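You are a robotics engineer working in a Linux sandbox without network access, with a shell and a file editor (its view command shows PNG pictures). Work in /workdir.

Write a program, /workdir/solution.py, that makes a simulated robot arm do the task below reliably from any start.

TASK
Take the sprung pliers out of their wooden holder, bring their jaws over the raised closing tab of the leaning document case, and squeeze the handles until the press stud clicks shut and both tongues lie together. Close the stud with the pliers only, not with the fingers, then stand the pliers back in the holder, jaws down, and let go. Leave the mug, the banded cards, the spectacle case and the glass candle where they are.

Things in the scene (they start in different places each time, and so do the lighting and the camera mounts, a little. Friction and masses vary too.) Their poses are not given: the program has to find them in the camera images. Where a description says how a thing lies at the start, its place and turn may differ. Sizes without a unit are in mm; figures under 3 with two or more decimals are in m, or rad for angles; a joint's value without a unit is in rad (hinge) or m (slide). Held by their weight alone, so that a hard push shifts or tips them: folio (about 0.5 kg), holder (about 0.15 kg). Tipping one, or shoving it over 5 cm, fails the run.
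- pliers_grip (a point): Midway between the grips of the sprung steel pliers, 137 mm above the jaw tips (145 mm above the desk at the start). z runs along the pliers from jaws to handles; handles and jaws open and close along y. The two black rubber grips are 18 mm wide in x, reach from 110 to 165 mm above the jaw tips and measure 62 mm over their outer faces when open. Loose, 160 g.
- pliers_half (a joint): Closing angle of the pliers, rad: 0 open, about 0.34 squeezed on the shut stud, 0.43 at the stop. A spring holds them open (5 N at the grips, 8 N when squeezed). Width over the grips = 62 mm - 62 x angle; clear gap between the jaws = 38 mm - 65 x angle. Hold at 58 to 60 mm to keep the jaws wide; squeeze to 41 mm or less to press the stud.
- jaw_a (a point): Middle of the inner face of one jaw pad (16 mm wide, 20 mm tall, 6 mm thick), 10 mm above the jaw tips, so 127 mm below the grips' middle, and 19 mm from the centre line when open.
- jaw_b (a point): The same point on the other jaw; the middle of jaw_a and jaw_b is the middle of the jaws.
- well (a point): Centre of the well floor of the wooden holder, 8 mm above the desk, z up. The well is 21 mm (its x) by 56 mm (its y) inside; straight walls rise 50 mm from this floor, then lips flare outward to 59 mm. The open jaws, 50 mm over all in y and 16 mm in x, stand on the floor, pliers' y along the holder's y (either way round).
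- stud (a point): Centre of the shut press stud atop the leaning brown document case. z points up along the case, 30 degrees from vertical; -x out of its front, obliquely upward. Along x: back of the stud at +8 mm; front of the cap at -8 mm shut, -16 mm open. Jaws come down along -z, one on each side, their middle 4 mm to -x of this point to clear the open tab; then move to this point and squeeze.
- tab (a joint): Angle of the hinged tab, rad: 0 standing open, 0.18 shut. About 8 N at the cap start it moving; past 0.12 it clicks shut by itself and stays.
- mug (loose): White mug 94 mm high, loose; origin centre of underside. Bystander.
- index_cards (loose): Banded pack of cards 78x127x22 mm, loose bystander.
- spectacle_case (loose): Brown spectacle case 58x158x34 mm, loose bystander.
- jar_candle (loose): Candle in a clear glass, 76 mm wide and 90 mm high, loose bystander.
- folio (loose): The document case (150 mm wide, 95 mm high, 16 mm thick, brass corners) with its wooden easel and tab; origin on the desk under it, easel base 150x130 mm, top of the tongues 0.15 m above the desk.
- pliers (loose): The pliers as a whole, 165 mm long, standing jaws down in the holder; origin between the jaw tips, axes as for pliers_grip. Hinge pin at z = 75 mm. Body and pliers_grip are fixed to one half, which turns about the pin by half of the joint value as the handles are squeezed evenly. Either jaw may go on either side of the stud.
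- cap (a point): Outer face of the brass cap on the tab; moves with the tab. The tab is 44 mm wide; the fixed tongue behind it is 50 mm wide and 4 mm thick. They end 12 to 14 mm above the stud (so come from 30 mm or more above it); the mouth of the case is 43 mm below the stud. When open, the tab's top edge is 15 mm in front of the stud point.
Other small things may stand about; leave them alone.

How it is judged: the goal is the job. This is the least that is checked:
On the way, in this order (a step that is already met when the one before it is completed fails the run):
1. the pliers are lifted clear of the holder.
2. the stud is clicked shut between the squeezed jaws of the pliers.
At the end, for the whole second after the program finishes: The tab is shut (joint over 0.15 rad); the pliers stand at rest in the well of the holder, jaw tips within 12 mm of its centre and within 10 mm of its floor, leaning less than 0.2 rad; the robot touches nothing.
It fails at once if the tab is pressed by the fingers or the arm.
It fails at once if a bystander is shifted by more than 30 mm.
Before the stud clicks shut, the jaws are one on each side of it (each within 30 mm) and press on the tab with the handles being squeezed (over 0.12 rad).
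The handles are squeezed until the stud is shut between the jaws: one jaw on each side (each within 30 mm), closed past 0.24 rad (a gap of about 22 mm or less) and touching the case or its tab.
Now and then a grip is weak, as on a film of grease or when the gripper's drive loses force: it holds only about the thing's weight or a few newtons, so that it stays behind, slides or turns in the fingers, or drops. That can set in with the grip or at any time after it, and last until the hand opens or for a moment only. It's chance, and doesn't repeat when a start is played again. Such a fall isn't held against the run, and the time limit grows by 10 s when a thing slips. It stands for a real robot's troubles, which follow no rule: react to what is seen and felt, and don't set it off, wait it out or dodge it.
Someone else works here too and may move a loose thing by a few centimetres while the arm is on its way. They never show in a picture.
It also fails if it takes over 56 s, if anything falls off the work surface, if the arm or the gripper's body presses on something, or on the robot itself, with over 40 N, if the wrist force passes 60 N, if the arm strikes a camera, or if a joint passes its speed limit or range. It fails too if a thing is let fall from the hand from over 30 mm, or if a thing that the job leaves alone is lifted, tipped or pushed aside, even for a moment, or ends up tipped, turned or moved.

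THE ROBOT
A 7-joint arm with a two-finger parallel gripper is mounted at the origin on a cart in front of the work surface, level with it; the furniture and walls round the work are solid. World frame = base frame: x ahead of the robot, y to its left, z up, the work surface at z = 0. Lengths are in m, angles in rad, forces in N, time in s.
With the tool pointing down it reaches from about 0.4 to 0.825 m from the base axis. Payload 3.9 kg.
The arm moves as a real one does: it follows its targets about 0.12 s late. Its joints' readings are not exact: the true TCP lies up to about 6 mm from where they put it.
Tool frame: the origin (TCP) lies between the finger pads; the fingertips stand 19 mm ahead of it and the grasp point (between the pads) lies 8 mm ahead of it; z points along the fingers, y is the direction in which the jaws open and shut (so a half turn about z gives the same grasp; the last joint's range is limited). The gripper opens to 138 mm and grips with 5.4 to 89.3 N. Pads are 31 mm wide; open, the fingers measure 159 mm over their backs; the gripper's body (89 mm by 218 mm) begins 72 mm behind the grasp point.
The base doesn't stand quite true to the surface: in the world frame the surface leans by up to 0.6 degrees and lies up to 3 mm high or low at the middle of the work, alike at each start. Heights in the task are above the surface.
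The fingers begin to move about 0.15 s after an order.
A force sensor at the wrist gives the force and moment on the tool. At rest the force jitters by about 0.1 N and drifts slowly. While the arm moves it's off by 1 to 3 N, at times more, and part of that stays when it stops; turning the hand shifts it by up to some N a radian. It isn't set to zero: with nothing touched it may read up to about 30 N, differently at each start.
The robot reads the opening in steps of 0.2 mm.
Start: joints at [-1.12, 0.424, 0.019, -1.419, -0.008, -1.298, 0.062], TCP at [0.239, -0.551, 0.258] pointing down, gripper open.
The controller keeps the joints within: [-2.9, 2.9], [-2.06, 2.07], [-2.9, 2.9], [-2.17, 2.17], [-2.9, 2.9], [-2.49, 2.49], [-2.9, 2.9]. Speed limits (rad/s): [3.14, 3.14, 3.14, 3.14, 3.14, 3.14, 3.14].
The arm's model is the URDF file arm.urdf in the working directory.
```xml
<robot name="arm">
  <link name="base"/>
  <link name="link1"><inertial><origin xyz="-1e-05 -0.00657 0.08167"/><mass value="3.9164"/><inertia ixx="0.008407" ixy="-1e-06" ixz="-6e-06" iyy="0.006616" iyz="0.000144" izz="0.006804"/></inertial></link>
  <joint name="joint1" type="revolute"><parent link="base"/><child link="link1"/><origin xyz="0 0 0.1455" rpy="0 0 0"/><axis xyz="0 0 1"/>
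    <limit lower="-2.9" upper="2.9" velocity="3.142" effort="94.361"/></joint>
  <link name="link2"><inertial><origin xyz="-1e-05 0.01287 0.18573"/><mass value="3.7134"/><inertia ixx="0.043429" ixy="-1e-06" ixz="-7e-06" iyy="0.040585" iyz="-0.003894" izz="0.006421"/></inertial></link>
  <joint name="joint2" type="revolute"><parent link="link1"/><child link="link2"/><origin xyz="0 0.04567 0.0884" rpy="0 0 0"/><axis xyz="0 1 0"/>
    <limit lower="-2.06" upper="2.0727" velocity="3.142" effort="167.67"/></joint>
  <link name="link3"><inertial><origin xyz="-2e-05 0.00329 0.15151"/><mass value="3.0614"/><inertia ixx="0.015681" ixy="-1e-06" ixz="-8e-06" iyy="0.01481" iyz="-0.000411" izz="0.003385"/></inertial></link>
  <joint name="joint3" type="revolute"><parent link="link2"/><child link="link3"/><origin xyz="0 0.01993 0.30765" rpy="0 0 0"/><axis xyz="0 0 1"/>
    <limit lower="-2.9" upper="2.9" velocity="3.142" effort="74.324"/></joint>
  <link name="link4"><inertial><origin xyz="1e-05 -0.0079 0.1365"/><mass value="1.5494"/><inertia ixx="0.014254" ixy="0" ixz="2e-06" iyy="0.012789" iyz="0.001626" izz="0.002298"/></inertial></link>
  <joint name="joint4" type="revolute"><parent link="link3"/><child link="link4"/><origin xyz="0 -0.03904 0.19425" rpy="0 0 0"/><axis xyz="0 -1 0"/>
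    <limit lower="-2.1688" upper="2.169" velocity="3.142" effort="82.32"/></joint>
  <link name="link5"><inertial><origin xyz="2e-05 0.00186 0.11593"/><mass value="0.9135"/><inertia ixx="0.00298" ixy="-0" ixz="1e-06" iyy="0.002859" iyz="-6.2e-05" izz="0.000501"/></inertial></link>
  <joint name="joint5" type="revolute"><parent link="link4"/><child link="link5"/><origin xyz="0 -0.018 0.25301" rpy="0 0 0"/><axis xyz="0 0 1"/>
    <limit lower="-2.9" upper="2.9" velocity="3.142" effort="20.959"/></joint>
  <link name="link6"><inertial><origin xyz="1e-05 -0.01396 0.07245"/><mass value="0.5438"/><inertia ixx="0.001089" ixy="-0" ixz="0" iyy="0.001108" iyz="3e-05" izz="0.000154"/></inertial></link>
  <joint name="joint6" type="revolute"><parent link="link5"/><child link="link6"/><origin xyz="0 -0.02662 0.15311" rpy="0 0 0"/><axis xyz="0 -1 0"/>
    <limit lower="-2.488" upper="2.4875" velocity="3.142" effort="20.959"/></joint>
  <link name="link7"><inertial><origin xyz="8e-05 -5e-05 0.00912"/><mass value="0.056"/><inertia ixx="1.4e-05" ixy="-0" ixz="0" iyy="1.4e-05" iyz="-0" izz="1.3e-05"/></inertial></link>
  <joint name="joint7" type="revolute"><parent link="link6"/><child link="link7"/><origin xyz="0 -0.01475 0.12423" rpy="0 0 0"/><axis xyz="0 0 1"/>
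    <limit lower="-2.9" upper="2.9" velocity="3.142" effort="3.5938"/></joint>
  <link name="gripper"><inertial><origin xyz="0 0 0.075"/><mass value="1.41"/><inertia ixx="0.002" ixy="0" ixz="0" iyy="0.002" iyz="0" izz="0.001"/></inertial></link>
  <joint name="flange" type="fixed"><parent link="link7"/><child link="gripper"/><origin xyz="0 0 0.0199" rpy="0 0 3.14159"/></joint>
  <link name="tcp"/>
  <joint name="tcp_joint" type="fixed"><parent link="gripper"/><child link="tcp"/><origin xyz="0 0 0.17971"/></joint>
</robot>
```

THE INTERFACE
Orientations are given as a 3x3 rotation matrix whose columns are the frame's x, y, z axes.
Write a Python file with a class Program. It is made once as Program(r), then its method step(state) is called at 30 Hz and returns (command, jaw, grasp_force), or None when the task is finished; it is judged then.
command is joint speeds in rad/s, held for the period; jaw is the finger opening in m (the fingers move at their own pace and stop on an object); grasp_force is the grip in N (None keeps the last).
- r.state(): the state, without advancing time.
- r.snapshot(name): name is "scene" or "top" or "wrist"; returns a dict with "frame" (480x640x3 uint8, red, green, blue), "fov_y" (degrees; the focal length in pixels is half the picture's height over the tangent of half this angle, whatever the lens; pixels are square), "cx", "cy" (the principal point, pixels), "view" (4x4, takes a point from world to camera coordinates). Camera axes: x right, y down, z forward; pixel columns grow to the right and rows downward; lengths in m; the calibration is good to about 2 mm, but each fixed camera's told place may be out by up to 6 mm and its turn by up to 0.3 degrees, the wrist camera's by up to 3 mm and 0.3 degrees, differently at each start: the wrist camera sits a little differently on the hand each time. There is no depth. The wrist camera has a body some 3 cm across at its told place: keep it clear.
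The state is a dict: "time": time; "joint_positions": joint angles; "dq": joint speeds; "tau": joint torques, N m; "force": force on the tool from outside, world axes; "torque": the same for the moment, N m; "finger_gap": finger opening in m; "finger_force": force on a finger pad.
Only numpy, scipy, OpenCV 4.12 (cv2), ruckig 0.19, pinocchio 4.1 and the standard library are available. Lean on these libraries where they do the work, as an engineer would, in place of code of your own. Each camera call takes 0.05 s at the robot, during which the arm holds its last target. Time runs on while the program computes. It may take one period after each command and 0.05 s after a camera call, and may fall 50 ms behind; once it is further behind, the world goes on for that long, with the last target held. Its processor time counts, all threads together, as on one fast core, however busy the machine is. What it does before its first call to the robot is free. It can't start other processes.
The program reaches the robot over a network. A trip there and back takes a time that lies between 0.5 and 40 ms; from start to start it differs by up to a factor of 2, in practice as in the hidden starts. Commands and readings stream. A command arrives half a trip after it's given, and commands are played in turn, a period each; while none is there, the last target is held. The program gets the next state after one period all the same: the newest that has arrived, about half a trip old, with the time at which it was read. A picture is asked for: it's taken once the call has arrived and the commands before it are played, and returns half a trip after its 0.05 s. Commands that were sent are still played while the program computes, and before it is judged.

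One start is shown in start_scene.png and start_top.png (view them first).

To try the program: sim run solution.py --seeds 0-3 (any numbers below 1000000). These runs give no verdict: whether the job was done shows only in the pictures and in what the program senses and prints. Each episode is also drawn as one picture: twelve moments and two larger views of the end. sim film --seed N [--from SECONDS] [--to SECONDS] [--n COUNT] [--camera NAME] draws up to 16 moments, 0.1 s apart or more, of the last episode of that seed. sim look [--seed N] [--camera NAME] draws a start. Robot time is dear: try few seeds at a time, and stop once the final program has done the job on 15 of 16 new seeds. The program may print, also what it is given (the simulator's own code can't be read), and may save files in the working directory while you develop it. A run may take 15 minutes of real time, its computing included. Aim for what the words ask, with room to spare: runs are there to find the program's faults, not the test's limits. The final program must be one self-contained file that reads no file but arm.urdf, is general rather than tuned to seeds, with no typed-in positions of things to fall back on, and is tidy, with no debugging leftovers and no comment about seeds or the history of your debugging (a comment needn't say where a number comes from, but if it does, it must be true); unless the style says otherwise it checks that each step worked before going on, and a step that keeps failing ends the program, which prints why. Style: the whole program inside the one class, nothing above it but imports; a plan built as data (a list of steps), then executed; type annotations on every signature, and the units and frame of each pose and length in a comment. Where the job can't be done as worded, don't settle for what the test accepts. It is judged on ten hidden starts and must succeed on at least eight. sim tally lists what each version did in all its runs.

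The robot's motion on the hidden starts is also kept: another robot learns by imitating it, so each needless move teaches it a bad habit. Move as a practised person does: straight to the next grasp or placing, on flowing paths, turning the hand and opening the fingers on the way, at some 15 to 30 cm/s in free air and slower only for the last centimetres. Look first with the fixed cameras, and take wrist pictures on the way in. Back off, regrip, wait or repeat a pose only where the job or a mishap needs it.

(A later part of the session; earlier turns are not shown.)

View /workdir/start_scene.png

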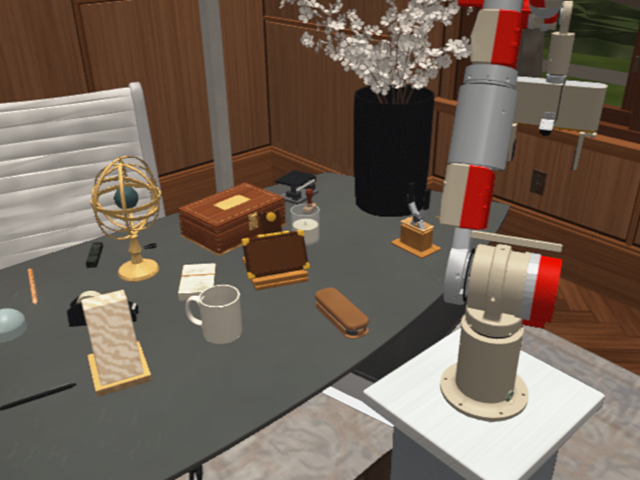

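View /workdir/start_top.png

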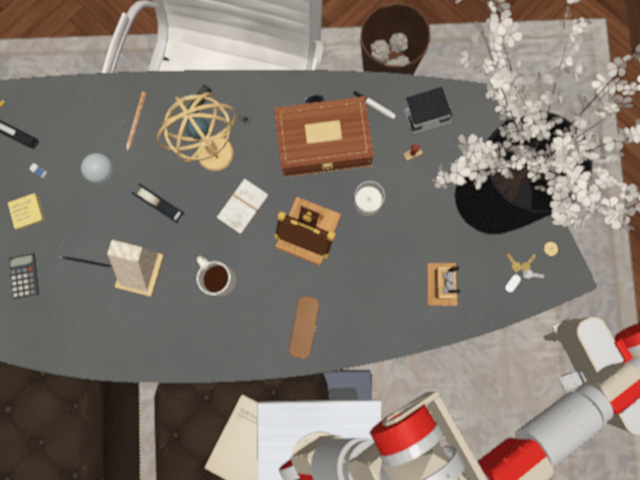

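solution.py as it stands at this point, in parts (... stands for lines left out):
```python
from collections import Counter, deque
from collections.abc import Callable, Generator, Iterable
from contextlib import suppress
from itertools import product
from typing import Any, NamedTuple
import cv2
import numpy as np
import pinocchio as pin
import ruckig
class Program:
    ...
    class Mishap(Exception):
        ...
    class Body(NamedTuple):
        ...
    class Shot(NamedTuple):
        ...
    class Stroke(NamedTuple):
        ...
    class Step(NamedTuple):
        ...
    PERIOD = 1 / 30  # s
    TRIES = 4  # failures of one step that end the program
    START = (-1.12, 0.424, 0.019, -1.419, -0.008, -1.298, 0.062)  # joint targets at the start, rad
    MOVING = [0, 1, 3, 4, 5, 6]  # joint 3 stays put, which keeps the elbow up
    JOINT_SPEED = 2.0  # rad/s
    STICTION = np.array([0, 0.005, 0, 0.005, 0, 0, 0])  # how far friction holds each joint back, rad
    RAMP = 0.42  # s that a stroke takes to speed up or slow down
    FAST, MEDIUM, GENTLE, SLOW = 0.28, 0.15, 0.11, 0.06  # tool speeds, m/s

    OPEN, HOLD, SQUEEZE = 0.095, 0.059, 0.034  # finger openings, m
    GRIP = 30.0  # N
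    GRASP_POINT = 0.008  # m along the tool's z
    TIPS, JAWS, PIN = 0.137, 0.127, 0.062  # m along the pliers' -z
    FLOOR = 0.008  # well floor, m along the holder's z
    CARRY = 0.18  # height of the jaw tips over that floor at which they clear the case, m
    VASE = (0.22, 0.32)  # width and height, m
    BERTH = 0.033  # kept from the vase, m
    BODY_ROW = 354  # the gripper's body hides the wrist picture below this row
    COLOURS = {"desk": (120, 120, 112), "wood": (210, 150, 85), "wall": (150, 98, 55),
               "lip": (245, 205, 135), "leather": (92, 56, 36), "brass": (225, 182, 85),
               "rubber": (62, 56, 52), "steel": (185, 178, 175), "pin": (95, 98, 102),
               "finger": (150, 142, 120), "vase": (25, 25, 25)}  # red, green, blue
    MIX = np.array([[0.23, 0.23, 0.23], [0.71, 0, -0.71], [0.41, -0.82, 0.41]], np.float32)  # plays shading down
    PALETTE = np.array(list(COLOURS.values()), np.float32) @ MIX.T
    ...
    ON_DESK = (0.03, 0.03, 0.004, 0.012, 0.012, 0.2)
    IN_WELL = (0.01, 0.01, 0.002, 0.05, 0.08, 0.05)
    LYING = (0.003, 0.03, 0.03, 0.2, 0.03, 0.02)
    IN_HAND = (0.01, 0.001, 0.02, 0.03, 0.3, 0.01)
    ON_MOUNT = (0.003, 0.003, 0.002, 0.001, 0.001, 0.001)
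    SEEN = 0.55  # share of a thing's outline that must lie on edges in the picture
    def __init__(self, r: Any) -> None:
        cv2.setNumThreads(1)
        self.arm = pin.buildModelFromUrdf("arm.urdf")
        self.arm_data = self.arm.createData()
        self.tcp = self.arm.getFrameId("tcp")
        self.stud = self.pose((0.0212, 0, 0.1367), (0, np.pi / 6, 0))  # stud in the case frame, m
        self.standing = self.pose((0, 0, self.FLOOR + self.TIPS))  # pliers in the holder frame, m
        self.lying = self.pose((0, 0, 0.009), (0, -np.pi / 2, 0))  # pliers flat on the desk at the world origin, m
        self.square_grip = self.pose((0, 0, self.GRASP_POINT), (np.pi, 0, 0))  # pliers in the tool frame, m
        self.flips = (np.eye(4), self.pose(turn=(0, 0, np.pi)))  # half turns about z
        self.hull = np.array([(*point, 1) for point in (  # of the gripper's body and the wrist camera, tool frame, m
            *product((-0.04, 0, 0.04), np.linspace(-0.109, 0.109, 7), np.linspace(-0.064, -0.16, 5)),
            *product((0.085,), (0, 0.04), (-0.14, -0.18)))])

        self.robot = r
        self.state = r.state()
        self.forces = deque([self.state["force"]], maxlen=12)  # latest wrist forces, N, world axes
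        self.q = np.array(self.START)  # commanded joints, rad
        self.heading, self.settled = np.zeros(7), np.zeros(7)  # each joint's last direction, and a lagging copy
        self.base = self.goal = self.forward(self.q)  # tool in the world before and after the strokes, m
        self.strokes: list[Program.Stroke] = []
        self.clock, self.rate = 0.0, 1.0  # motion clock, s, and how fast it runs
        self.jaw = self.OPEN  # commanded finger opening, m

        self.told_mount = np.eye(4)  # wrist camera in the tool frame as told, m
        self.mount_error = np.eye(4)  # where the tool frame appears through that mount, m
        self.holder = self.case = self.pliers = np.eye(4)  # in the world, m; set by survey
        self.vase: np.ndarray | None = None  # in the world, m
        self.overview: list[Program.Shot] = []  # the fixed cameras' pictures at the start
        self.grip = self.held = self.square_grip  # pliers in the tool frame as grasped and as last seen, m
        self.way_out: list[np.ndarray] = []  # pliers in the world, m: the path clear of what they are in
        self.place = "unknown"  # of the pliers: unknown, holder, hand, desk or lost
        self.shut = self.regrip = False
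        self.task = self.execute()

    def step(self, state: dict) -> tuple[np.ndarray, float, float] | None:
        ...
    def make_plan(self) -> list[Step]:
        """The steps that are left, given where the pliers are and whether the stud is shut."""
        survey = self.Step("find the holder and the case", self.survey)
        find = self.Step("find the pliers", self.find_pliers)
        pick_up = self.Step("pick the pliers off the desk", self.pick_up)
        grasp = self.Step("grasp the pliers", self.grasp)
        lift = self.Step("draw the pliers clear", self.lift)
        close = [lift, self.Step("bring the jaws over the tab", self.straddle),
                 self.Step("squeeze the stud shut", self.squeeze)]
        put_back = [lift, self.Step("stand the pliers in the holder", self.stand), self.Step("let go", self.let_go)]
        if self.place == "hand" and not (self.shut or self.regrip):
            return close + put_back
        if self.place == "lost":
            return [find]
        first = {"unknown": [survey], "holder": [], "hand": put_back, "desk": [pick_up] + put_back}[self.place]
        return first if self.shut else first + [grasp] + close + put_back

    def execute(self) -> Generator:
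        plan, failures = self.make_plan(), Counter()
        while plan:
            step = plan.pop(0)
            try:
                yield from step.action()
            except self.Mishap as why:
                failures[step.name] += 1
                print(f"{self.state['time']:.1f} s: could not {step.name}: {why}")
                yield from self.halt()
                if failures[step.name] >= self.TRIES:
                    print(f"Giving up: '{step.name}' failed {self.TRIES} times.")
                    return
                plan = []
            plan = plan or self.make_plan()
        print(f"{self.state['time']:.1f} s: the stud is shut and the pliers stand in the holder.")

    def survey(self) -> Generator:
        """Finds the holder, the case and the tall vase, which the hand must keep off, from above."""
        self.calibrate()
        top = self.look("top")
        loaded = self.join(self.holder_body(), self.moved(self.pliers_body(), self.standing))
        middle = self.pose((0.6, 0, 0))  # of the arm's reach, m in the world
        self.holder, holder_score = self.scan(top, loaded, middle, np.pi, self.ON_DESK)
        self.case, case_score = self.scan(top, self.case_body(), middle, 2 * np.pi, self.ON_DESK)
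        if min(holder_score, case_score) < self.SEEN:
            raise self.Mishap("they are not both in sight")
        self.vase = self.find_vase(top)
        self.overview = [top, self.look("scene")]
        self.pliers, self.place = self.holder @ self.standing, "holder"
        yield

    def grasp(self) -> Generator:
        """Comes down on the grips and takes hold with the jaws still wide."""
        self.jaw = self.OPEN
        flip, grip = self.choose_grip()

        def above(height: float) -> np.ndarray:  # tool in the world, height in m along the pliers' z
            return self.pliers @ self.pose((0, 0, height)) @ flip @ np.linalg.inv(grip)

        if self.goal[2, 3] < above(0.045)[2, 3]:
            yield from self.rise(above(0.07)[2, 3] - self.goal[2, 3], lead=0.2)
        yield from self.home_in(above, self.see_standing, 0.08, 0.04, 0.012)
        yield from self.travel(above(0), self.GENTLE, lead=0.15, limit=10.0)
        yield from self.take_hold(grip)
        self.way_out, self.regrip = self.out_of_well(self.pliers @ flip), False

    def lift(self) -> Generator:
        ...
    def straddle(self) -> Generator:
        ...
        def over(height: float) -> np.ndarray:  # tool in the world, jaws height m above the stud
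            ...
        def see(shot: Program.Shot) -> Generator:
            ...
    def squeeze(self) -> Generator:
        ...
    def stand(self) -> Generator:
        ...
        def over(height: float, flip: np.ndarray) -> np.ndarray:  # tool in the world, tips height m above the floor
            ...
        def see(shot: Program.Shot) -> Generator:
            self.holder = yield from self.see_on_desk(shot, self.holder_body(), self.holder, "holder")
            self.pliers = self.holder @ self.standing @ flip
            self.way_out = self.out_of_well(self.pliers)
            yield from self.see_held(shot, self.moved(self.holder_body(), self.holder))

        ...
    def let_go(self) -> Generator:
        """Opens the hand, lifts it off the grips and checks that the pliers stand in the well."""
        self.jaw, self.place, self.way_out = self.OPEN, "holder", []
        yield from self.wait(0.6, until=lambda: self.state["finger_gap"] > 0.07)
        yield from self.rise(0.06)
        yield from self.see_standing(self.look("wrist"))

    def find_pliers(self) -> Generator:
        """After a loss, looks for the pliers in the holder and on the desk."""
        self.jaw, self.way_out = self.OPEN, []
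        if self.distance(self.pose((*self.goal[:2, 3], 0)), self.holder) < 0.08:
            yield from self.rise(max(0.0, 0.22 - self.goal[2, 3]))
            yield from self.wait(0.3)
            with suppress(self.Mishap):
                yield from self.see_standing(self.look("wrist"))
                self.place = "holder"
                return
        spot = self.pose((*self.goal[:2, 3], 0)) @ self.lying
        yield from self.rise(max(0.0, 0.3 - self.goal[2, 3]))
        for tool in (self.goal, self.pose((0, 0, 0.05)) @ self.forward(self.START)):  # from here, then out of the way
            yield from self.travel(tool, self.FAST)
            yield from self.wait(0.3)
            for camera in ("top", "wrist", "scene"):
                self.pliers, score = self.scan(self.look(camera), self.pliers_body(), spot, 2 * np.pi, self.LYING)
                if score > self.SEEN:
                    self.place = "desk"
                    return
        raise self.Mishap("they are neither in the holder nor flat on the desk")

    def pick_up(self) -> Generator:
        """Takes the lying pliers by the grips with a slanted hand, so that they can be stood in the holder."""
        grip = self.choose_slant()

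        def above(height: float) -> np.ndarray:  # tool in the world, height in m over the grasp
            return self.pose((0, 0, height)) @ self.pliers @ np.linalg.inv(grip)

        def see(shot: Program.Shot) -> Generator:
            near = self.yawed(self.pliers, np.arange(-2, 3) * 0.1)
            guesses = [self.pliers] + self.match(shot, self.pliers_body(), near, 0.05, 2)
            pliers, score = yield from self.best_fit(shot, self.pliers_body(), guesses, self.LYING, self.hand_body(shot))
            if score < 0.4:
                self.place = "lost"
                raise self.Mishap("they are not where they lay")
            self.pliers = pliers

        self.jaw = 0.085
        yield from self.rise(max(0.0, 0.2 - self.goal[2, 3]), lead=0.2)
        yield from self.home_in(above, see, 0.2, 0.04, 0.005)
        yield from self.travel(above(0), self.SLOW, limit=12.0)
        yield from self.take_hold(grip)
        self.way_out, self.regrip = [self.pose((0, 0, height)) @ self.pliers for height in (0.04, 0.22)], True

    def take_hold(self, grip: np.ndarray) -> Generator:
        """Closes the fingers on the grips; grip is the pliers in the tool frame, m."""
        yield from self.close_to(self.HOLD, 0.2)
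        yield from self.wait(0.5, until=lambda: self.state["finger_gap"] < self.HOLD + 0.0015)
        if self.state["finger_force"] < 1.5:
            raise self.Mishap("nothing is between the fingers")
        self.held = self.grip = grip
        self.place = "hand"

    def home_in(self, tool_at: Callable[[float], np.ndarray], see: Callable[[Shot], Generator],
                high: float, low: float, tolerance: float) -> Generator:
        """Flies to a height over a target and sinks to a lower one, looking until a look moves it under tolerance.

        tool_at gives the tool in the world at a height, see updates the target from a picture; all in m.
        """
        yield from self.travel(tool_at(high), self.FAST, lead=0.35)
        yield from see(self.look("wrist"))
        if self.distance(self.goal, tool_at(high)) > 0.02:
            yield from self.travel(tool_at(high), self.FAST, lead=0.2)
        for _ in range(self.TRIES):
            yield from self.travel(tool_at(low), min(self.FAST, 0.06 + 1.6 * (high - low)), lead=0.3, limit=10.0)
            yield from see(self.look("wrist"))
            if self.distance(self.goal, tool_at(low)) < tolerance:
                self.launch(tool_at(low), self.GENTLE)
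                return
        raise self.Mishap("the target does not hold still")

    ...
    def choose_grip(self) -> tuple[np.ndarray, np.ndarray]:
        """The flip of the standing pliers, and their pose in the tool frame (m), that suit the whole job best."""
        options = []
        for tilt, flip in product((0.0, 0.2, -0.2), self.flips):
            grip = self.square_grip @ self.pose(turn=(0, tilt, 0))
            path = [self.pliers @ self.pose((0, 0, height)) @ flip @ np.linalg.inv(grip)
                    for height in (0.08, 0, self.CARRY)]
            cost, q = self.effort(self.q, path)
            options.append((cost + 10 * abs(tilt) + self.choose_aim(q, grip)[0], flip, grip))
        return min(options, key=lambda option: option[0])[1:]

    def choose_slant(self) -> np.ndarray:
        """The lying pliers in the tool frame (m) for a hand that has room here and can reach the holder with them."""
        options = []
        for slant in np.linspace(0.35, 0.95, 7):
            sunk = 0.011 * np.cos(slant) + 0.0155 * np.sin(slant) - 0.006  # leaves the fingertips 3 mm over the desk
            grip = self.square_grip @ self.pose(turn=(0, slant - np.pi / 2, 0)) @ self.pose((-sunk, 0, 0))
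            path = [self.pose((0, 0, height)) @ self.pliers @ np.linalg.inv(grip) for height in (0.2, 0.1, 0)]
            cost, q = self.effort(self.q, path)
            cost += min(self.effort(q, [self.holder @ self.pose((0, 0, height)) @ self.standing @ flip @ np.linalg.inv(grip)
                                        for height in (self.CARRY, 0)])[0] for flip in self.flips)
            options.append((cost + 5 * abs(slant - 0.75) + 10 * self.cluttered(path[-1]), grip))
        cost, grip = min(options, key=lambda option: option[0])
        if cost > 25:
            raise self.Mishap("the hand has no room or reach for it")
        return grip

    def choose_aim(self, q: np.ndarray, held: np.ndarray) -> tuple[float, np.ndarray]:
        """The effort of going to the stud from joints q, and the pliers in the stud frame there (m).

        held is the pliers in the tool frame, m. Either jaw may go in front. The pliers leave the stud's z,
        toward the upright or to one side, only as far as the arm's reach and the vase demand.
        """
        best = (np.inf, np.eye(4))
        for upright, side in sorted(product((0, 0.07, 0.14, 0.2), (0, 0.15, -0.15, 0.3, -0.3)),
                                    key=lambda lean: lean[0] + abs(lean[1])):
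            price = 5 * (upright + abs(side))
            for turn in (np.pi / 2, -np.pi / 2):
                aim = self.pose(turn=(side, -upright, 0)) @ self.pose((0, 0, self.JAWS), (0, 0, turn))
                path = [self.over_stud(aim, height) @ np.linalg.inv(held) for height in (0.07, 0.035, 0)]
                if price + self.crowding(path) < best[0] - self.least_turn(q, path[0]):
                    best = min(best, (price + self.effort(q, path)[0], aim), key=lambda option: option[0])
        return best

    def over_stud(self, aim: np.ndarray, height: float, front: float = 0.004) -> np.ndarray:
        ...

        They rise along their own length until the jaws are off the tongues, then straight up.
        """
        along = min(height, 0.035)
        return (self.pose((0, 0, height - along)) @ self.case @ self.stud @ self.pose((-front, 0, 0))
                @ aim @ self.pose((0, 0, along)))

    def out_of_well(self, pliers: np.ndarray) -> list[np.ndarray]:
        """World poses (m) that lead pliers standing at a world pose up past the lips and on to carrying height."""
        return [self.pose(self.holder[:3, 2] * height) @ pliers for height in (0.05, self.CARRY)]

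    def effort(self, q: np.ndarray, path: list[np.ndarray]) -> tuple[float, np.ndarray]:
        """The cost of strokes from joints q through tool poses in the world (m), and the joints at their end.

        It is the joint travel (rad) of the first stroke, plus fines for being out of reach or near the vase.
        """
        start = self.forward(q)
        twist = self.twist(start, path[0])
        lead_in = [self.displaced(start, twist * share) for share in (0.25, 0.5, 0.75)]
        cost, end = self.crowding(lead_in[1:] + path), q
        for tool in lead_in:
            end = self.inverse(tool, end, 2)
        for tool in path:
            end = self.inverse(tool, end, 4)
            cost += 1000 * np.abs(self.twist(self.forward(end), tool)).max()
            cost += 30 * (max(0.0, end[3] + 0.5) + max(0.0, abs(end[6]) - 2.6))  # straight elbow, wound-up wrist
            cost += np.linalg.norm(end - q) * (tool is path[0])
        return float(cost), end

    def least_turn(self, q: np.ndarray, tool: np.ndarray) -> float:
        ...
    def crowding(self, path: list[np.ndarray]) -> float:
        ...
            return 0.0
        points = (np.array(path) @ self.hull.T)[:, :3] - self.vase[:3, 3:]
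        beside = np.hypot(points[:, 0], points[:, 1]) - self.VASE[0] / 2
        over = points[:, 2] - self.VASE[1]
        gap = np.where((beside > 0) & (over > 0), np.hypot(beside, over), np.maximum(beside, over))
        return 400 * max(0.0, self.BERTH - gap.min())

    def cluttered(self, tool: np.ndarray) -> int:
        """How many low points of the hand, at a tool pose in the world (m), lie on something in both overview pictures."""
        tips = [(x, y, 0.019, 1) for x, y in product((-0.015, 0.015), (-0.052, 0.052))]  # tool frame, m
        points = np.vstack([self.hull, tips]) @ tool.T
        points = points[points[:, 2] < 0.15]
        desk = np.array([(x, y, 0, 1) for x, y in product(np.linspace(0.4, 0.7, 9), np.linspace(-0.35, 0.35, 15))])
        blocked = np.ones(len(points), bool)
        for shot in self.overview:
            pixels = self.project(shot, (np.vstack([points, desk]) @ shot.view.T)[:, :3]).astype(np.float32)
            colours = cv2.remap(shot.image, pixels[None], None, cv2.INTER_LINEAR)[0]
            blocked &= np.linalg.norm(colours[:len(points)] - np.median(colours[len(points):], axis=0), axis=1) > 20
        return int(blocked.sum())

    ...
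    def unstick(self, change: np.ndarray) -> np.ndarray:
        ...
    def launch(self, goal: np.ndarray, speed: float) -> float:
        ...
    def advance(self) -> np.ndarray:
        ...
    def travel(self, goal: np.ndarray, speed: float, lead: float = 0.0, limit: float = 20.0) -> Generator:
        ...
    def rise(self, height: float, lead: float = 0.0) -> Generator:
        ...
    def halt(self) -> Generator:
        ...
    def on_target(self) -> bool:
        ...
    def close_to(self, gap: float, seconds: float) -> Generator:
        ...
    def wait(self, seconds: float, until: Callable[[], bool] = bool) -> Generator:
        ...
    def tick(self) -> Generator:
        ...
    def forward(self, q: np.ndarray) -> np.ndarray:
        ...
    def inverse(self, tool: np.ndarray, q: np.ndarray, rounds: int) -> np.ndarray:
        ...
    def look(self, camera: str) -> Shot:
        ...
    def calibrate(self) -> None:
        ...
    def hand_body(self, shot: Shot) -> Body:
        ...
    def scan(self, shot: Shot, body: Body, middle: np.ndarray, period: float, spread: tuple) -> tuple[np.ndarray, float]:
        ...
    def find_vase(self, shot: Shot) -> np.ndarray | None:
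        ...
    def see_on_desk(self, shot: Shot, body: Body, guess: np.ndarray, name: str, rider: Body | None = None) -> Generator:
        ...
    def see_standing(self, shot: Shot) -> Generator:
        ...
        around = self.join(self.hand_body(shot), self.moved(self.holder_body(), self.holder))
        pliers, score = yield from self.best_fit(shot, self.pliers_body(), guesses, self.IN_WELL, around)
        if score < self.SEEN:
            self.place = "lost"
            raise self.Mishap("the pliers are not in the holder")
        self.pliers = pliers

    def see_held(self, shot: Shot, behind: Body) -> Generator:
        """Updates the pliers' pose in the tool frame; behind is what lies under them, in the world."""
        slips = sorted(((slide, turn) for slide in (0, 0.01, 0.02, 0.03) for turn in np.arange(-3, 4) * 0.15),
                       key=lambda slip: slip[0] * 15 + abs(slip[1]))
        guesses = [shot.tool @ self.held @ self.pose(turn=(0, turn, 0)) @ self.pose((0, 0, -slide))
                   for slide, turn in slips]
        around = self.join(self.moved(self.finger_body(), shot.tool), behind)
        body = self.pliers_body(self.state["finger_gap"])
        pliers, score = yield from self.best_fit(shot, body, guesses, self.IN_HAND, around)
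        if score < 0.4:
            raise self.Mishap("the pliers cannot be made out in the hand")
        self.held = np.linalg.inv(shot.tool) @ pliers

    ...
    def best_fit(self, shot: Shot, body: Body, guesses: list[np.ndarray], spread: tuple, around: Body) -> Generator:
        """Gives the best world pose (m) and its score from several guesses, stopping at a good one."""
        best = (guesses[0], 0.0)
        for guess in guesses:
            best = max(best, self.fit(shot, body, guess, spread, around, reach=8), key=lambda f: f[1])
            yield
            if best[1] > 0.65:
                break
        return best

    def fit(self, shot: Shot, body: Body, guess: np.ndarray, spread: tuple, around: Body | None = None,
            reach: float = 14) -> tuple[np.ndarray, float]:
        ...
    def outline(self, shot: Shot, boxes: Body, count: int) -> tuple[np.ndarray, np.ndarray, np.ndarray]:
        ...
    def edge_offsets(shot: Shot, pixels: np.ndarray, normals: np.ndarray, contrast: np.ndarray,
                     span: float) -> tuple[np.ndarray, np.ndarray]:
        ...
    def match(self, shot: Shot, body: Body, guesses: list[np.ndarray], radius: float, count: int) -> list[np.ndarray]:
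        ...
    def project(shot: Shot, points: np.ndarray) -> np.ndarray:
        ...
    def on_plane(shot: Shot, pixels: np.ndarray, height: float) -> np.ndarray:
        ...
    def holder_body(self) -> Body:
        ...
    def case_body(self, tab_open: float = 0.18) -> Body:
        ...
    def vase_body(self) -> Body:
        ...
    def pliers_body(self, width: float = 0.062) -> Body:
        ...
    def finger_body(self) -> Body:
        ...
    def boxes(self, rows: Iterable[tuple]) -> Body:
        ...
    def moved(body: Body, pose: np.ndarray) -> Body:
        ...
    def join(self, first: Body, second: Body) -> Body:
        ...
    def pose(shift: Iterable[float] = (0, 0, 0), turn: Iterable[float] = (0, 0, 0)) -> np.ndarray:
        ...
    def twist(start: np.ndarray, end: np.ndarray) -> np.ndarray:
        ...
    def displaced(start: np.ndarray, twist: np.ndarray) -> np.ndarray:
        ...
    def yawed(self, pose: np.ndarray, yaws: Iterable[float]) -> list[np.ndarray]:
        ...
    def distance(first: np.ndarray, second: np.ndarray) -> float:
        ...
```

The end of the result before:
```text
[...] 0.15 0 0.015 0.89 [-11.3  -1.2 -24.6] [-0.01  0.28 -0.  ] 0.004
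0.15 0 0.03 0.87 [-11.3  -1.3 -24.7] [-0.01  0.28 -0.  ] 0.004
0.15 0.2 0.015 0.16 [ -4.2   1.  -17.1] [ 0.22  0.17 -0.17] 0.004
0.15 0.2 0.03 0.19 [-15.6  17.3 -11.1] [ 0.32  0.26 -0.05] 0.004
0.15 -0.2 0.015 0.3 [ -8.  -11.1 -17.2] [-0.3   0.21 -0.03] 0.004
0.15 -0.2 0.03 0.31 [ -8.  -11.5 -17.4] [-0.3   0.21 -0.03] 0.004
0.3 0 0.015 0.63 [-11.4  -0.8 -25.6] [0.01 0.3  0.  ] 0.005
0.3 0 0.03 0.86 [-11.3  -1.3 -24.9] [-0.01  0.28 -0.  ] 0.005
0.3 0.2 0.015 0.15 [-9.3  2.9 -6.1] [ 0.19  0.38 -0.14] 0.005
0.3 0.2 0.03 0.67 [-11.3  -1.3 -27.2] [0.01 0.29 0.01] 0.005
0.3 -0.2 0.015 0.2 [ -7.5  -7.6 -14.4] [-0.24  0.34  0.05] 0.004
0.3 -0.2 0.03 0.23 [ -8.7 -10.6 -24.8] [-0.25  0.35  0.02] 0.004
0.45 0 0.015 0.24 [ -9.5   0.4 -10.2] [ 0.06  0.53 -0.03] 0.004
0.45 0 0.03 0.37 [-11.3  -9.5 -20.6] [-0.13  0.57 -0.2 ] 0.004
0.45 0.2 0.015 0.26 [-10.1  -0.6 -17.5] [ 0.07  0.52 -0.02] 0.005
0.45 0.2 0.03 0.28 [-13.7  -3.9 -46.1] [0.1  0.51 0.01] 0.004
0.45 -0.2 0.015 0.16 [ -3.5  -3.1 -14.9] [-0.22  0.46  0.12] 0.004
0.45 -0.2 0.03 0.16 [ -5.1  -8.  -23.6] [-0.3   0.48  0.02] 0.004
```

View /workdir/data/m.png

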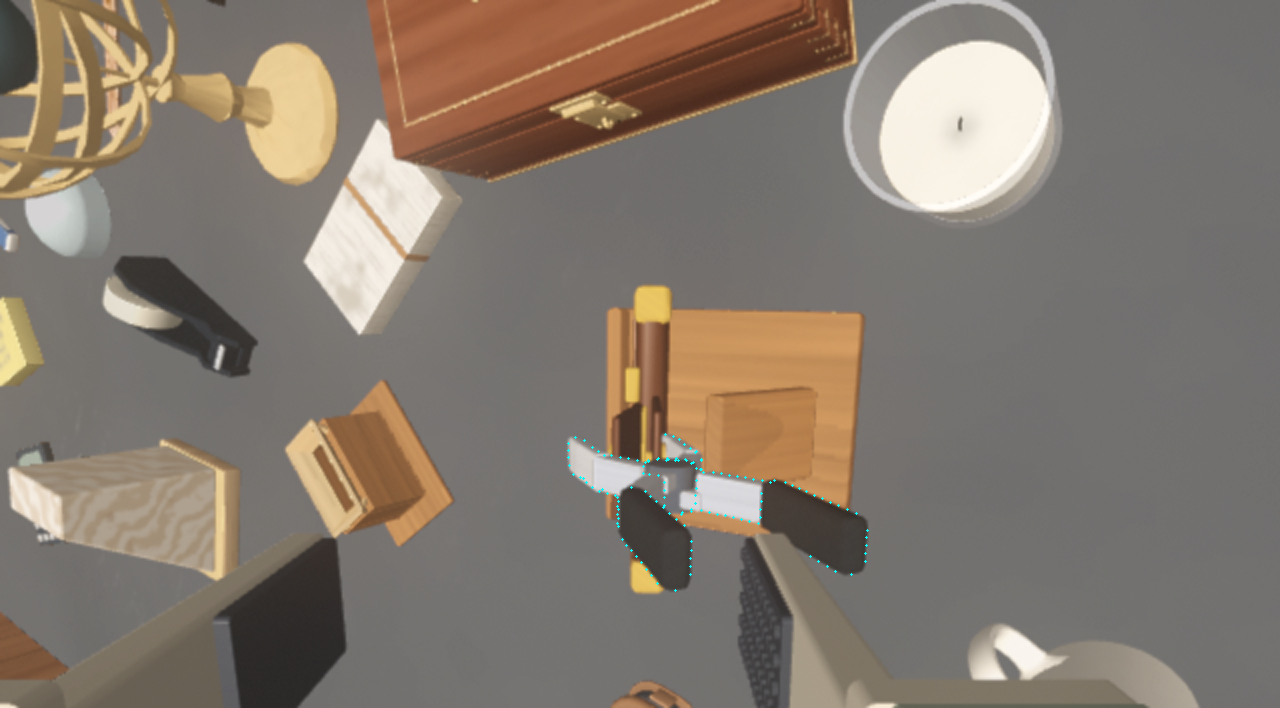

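```bash
cd /workdir && python3 - <<'E'
s=open('solution.py').read()
def rep(a,b):
    global s
    assert s.count(a)==1,a
    s=s.replace(a,b)
def cut(a,b,new):
    global s
    i=s.index(a);j=s.index(b,i);s=s[:i]+new+s[j:]
cut('        close = [lift, self.Step("bring','    def execute','''        close = [lift, self.Step("bring the jaws over the tab", self.straddle),
                 self.Step("squeeze the stud shut", self.squeeze)]
        put_back = [lift, self.Step("stand the pliers in the holder", self.stand), self.Step("let go", self.let_go)]
        job = put_back if self.shut else close + put_back
        return {"unknown": [survey, grasp] + job,
                "holder": [] if self.shut else [grasp] + job,
                "hand": put_back if self.regrip else job,
                "case": [grasp] + job,
                "desk": [pick_up] + put_back,
                "lost": [find]}[self.place]

''')
rep("        self.overview = [top, self.look(\"scene\")]\n","")
rep("        self.overview: list[Program.Shot] = []  # the fixed cameras' pictures at the start\n","")
rep("unknown, holder, hand, desk or lost","unknown, holder, hand, case, desk or lost")
cut("    def choose_slant","    def choose_aim","")
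cut("    def cluttered","    # ------","")
rep("""        yield from self.home_in(above, self.see_standing, 0.08, 0.04, 0.012)
        yield from self.travel(above(0), self.GENTLE, lead=0.15, limit=10.0)
        yield from self.take_hold(grip)
        self.way_out, self.regrip = self.out_of_well(self.pliers @ flip), False
""","""        see = self.see_astride if self.place == "case" else self.see_standing
        yield from self.home_in(above, see, 0.08, 0.04, 0.012)
        yield from self.travel(above(0), self.GENTLE, lead=0.15, limit=10.0)
        way_out = self.way_clear(self.pliers @ flip)
        yield from self.take_hold(self.HOLD)
        self.held = self.grip = grip
        self.way_out, self.regrip = way_out, False
""")
rep("self.way_out = self.out_of_well(self.pliers)","self.way_out = self.way_clear(self.pliers)")
cut("    def out_of_well","    def effort",'''    def way_clear(self, pliers: np.ndarray) -> list[np.ndarray]:
        """World poses (m) that lead pliers at a world pose off the case or out of the well, and on to carrying height."""
        if self.place == "case":
            return [self.pose((0, 0, height)) @ pliers @ self.pose((0, 0, 0.055)) for height in (0, 0.05)]
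        return [self.pose(self.holder[:3, 2] * height) @ pliers for height in (0.05, self.CARRY)]

''')
rep("""            path = [self.pliers @ self.pose((0, 0, height)) @ flip @ np.linalg.inv(grip)
                    for height in (0.08, 0, self.CARRY)]
            cost, q = self.effort(self.q, path)
""","""            path = [self.pliers @ self.pose((0, 0, 0.08)), self.pliers, self.way_clear(self.pliers)[-1]]
            cost, q = self.effort(self.q, [pliers @ flip @ np.linalg.inv(grip) for pliers in path])
""")
cut("    def find_pliers","    def home_in",'''    def find_pliers(self) -> Generator:
        """After a loss, looks for the pliers in the holder, astride the case and on the desk."""
        self.jaw, self.way_out = self.OPEN, []
        jaws = self.goal @ self.held @ self.pose((0, 0, -self.JAWS))
        for place, thing, height, see in (("holder", self.holder, 0.23, self.see_standing),
                                          ("case", self.case, 0.31, self.see_astride)):  # of the tool, m in the world
            if np.linalg.norm((jaws - thing)[:2, 3]) < 0.07:
                yield from self.rise(max(0.0, height - self.goal[2, 3]))
                yield from self.wait(0.3)
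                with suppress(self.Mishap):
                    yield from see(self.look("wrist"))
                    self.place = place
                    return
        spot = self.pose((*jaws[:2, 3], 0)) @ self.lying
        yield from self.rise(max(0.0, 0.3 - self.goal[2, 3]))
        for tool in (self.goal, self.pose((0, 0, 0.05)) @ self.forward(self.START)):  # from here, then out of the way
            yield from self.travel(tool, self.FAST)
            yield from self.wait(0.5)
            for camera in ("top", "wrist", "scene"):
                self.pliers, score = self.scan(self.look(camera), self.pliers_body(), spot, 2 * np.pi, self.LYING)
                if score > self.SEEN:
                    self.place = "desk"
                    return
        raise self.Mishap("they are not in the holder, astride the case or flat on the desk")

    def pick_up(self) -> Generator:
        """Pinches the lying pliers lightly by the ends of their grips, so that they swing jaws down as they rise."""
        def above(height: float, flip: np.ndarray) -> np.ndarray:  # tool in the world, height in m over the grasp
            return self.pose((0, 0, height)) @ self.pliers @ self.pose((0.013, 0, 0.028), (0, -np.pi / 2, 0)) @ flip

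        def see(shot: Program.Shot) -> Generator:
            body, near = self.pliers_body(), self.yawed(self.pliers, np.arange(-2, 3) * 0.1)
            guesses = [self.pliers] + self.match(shot, body, near, 0.05, 2)
            pliers, score = yield from self.best_fit(shot, body, guesses, self.LYING, self.hand_body(shot))
            if score < 0.4:
                self.place = "lost"
                raise self.Mishap("they are not where they lay")
            self.pliers = pliers

        self.jaw = 0.085
        flip = min(self.flips, key=lambda f: self.effort(self.q, [above(0.2, f), above(0, f)])[0])
        yield from self.rise(max(0.0, 0.2 - self.goal[2, 3]), lead=0.2)
        yield from self.home_in(lambda height: above(height, flip), see, 0.2, 0.08, 0.01)
        yield from self.travel(above(0.02, flip), self.GENTLE, lead=self.RAMP, limit=10.0)
        yield from self.travel(above(0, flip), self.SLOW, limit=10.0)
        yield from self.take_hold(self.PINCH)
        self.held = self.square_grip @ self.pose((0, 0, -0.028))
        self.way_out, self.regrip = [above(height, flip) @ self.held for height in (0.17, 0.33)], True

    def take_hold(self, gap: float) -> Generator:
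        """Closes the fingers on the grips to gap m."""
        yield from self.close_to(gap, 0.2)
        yield from self.wait(0.5, until=lambda: self.state["finger_gap"] < gap + 0.0015 and self.state["finger_force"] > 1.5)
        if self.state["finger_force"] < 1.5:
            raise self.Mishap("nothing is between the fingers")
        self.place = "hand"

''')
rep("    OPEN, HOLD, SQUEEZE = 0.095, 0.059, 0.034","    OPEN, PINCH, HOLD, SQUEEZE = 0.095, 0.0615, 0.059, 0.034")
rep("    IN_HAND =","    ASTRIDE = (0.01, 0.01, 0.015, 0.15, 0.15, 0.1)\n    IN_HAND =")
rep("    def see_held",'''    def see_astride(self, shot: Shot) -> Generator:
        """Updates the world pose of pliers that were left with their jaws over the tongues."""
        guesses = [self.case @ self.stud @ self.pose((-0.01, across, -0.025), (side, lean, 0))
                   @ self.pose((0, 0, self.JAWS), (0, 0, np.pi / 2))
                   for side, across, lean in product((0, 0.2, -0.2, 0.4, -0.4), (0, 0.012, -0.012), (0.28, 0.1))]
        around = self.join(self.hand_body(shot), self.moved(self.case_body(), self.case))
        self.pliers, score = yield from self.best_fit(shot, self.pliers_body(), guesses, self.ASTRIDE, around)
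        if score < self.SEEN:
            self.place = "lost"
            raise self.Mishap("the pliers are not astride the case")

    def see_held''')
rep("            if best[1] > 0.65:","            if best[1] > self.SEEN + 0.03:")
open('solution.py','w').write(s)
E
python3 -c "
import numpy as np,pinocchio as pin
from solution import Program as P
print((P.pose((0,0,.009),(0,-np.pi/2,0))@P.pose((.013,0,.028),(0,-np.pi/2,0))).round(3))"
sed -i 's/^    def __init__(s,r):\n        L=json//' dev/fault.py
echo '[["drop","squeeze",0.1,3,0.064]]' > data/faults.json
python3 dev/rep.py run 15 dev/fault.py
echo '[["drop","straddle",0.7,3,0.066]]' > data/faults.json
python3 dev/rep.py run 13 dev/fault.py
```

```text
[[-1.     0.    -0.    -0.028]
 [ 0.     1.     0.     0.   ]
 [ 0.     0.    -1.     0.022]
 [ 0.     0.     0.     1.   ]]

seed 15: ran (24.99 s, 0.33 s of it while the program computed)
  peaks (forces smoothed over 0.04 s; joint_speed as a share of its limit): {'wrist_N': 6.42, 'joint_speed': 0.48}
  printed:
    FAULT ['drop', 'squeeze', 0.1, 3, 0.064]
    ID 3236_23220516
    10.2 s: could not squeeze the stud shut: the pliers have left the hand
    23.7 s: the stud is shut and the pliers stand in the holder.
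seed 15 drawn, picture: /workdir/pics/film_22_15.png
1 run
 0.0 t | desk17x3 0.84 [0. 4.4 1.3] [-0.3 -0. -4. ] | desk12x3 0.97 [0.7 2. 1. ] [0.1 0.1 3.2] | desk8x1 0.55 [ 4.5 1.6 -0.9] [-0. -0.9 -2.6]
 3.5 w | desk17x3 0.65 [-6.1 0.8 5.4] [ 0.2 -0. 1.3] | well14x2 0.59 [-5.6 -0.6 -0.7] [-0.1 -2.5 -1.3]
 4.2 w | desk17x1 0.93 [-0.8 1.2 -2.9] [-0.8 -0.2 -0.9] | well14x1 0.91 [ 0.1 0. -0.8] [ 0. -0.2 -0.1]
 7.9 w | desk12x1 0.78 [5.4 4. 1. ] [ 0.6 -0.4 0.9] | hand14x1 0.71 [ 1.2 -0.1 -1.9] [ 0.3 -0.4 0.3]
 8.5 w | desk12x1 0.95 [-3.3 -1.7 -2.4] [ 0.6 0.2 -0.5] | hand14x1 0.75 [ 1.3 -0. -2.9] [ 0. -0.1 0.4]
 8.7 w | desk12x1 0.89 [ 0.2 -0.1 -1.9] [ 0.6 0.1 -0. ] | hand14x1 0.76 [ 1.2 -0. -3. ] [ 0.1 -0. 0.6]
 11.4 w | other14x1 0.84 [-0.3 0.7 0. ] [0.3 0.4 0. ]
 11.9 w | other14x1 0.71 [-0.2 0.5 -0.6] [0. 0.3 0.3]
 12.5 w | other14x1 0.86 [-0.7 1.2 -3. ] [ 0.3 0.3 -0.2]
 14.7 w | desk12x1 0.96 [ 0.3 -0.5 1.5] [ 0.6 -0. 0.1] | hand14x1 0.72 [ 0.5 0.2 -5. ] [ -0.4 -11. 0.1]
 15.3 w | desk12x1 0.91 [-0.4 0.7 -2.3] [ 0.5 -0.1 -0.1] | hand14x1 0.76 [ 0.5 0.1 -4.8] [ -0.4 -10.9 0.3]
 17.9 w
 20.2 w | desk3x1 0.94 [-1. -0.6 2.3] [-0.5 0.6 0.6] | hand14x1 0.73 [-0.2 -0.2 -3. ] [ -0.1 -10.9 0.4]
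 20.9 w | desk3x1 0.91 [-1.3 0.6 -2.3] [-0.4 0.2 -0.9] | hand14x1 0.78 [ 0.3 -0.2 -4.3] [-0. -8.5 0.5]
 21.1 w | desk3x1 0.95 [-0. -0.2 -2.5] [-0.6 0.4 0.2] | hand14x1 0.80 [ 0.2 -0.3 -4.3] [-0.1 -8.4 0.6]
 23.6 w | desk17x1 0.77 [-0.1 0.3 -1.1] [-0.7 -0.2 0.4] | well14x1 0.91 [-0. -0. -0.9] [-0.1 0.8 -0.1]
   survey@0.0 grasp@0.4 lift@5.4 straddle@6.4 squeeze@9.8 halt@10.2 find_pliers@10.2 grasp@11.5 lift@13.6 straddle@14.4 squeeze@17.1 lift@17.9 stand@18.5 let_go@22.5 @23.7 cpu [0.062 0.089 0.314] squeeze gap 0.042233
   jaw x while entering -5.6 -2.2 max pad force 4.7

seed 13: ran (23.08 s, 5.35 s of it while the program computed)
  peaks (forces smoothed over 0.04 s; joint_speed as a share of its limit): {'wrist_N': 7.59, 'joint_speed': 0.42}; upsets: ['folio was moved 32 mm at 2.7 s']
  printed:
    FAULT ['drop', 'straddle', 0.7, 3, 0.066]
    ID 3259_23253022
    6.1 s: could not bring the jaws over the tab: the pliers have left the hand
    12.3 s: could not find the pliers: they are not in the holder, astride the case or flat on the desk
    15.1 s: could not find the pliers: they are not in the holder, astride the case or flat on the desk
    18.0 s: could not find the pliers: they are not in the holder, astride the case or flat on the desk
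    21.0 s: could not find the pliers: they are not in the holder, astride the case or flat on the desk
    Giving up: 'find the pliers' failed 4 times.
seed 13 drawn, picture: /workdir/pics/film_23_13.png
1 run
 0.0 t | desk17x3 0.87 [-1.1 0.1 1.2] [-0.3 -0.2 2.5] | desk12x3 0.98 [ 0.2 -3.9 1.5] [ 0.2 -0.2 0.4] | desk8x1 0.60 [ 1.1 -0.6 1.4] [-0.4 -1.1 -1.1]
 2.3 w | desk17x1 0.94 [-4.8 6.1 -2.7] [-0.5 0.3 0.5] | well14x1 0.94 [ 0.2 -0.1 -0.5] [-0. 0.1 -0.2]
 2.9 w | desk17x1 0.98 [ 0.1 -0.4 -2.6] [-0.6 0.2 -0.1] | well14x1 0.96 [ 0.1 -0. -0.4] [ 0. -0.1 -0.1]
 6.7 w | other14x30 0.27 [-1. -2.6 0.2] [ 0.1 -1.5 1.4]
 8.5 t | other14x3 0.12 [-0. 7.8 -3.3] [-8.2 -0.1 0.1]
 8.5 w | other14x3 0.10 [ 0.1 -11.6 8.2] [6.2 0.2 0. ]
 8.5 s | other14x3 0.23 [ 1.2 35.1 1. ] [ 2.6 -0.4 0. ]
 12.3 t | other14x3 0.13 [-0. 8.7 -3.1] [-8.7 -0.1 0.1]
 12.3 w | other14x3 0.06 [-0.1 8.4 2. ] [-3.4 -0. 0. ]
 12.3 s | other14x3 0.15 [ 0.2 -6.7 -8.2] [-1. -0. -0.]
 13.7 t | other14x3 0.27 [-0. 1.8 -0.8] [ 0. -0.2 -0.1]
 13.7 w | other14x3 0.07 [-0.3 3.1 -0.3] [-3.5 -0. 0. ]
 13.7 s | other14x3 0.08 [-0.1 -4.5 -5.1] [ 4.7 -0.1 0. ]
 15.1 t | other14x3 0.26 [-0. 2.3 -0.8] [-0.2 -0.2 -0.1]
 15.1 w | other14x3 0.03 [-0.1 -2.1 -5. ] [-0.4 0. 0. ]
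 15.1 s | other14x3 0.07 [-0. -4.6 -5.3] [ 4.5 -0.1 -0. ]
 16.6 t | other14x3 0.26 [-0. 1.7 -0.3] [ 0.2 -0.2 -0.1]
 16.6 w | other14x3 0.03 [-0. -1.2 0.9] [3.1 0. 0. ]
 16.6 s | other14x3 0.08 [-0.1 -4.5 -5.2] [ 4.7 -0.1 -0. ]
 18.0 t | other14x3 0.26 [-0. 1.9 -0.7] [-0.1 -0.2 -0.1]
 18.0 w | other14x3 0.02 [-0.1 -1.1 2.1] [ 6.3 -0. -0. ]
 18.0 s | other14x3 0.08 [-0.1 -4.5 -5.4] [ 4.7 -0.1 -0. ]
 19.6 t | other14x3 0.26 [-0. 1.7 -0.9] [ 0.2 -0.2 -0.1]
 19.6 w | other14x3 0.03 [ 0. -2.5 -5. ] [-0.4 -0. -0. ]
 19.6 s | other14x3 0.09 [-0.1 -4.5 -5.3] [ 4.7 -0.1 -0. ]
 21.0 t | other14x3 0.27 [-0. 1.5 -0.7] [ 0.1 -0.2 -0.1]
 21.0 w | other14x3 0.03 [-0. -2.1 2.1] [3.7 0. 0. ]
 21.0 s | other14x3 0.08 [-0. -4.5 -5.2] [ 4.7 -0.1 0. ]
   survey@0.0 grasp@0.4 lift@4.1 straddle@5.2 halt@6.1 find_pliers@6.3 @21.0 cpu [0.762 0.767 0.773] squeeze gap 0.059032
   no squeeze 'squeeze' is not in list
```

View /workdir/pics/film_23_13.png

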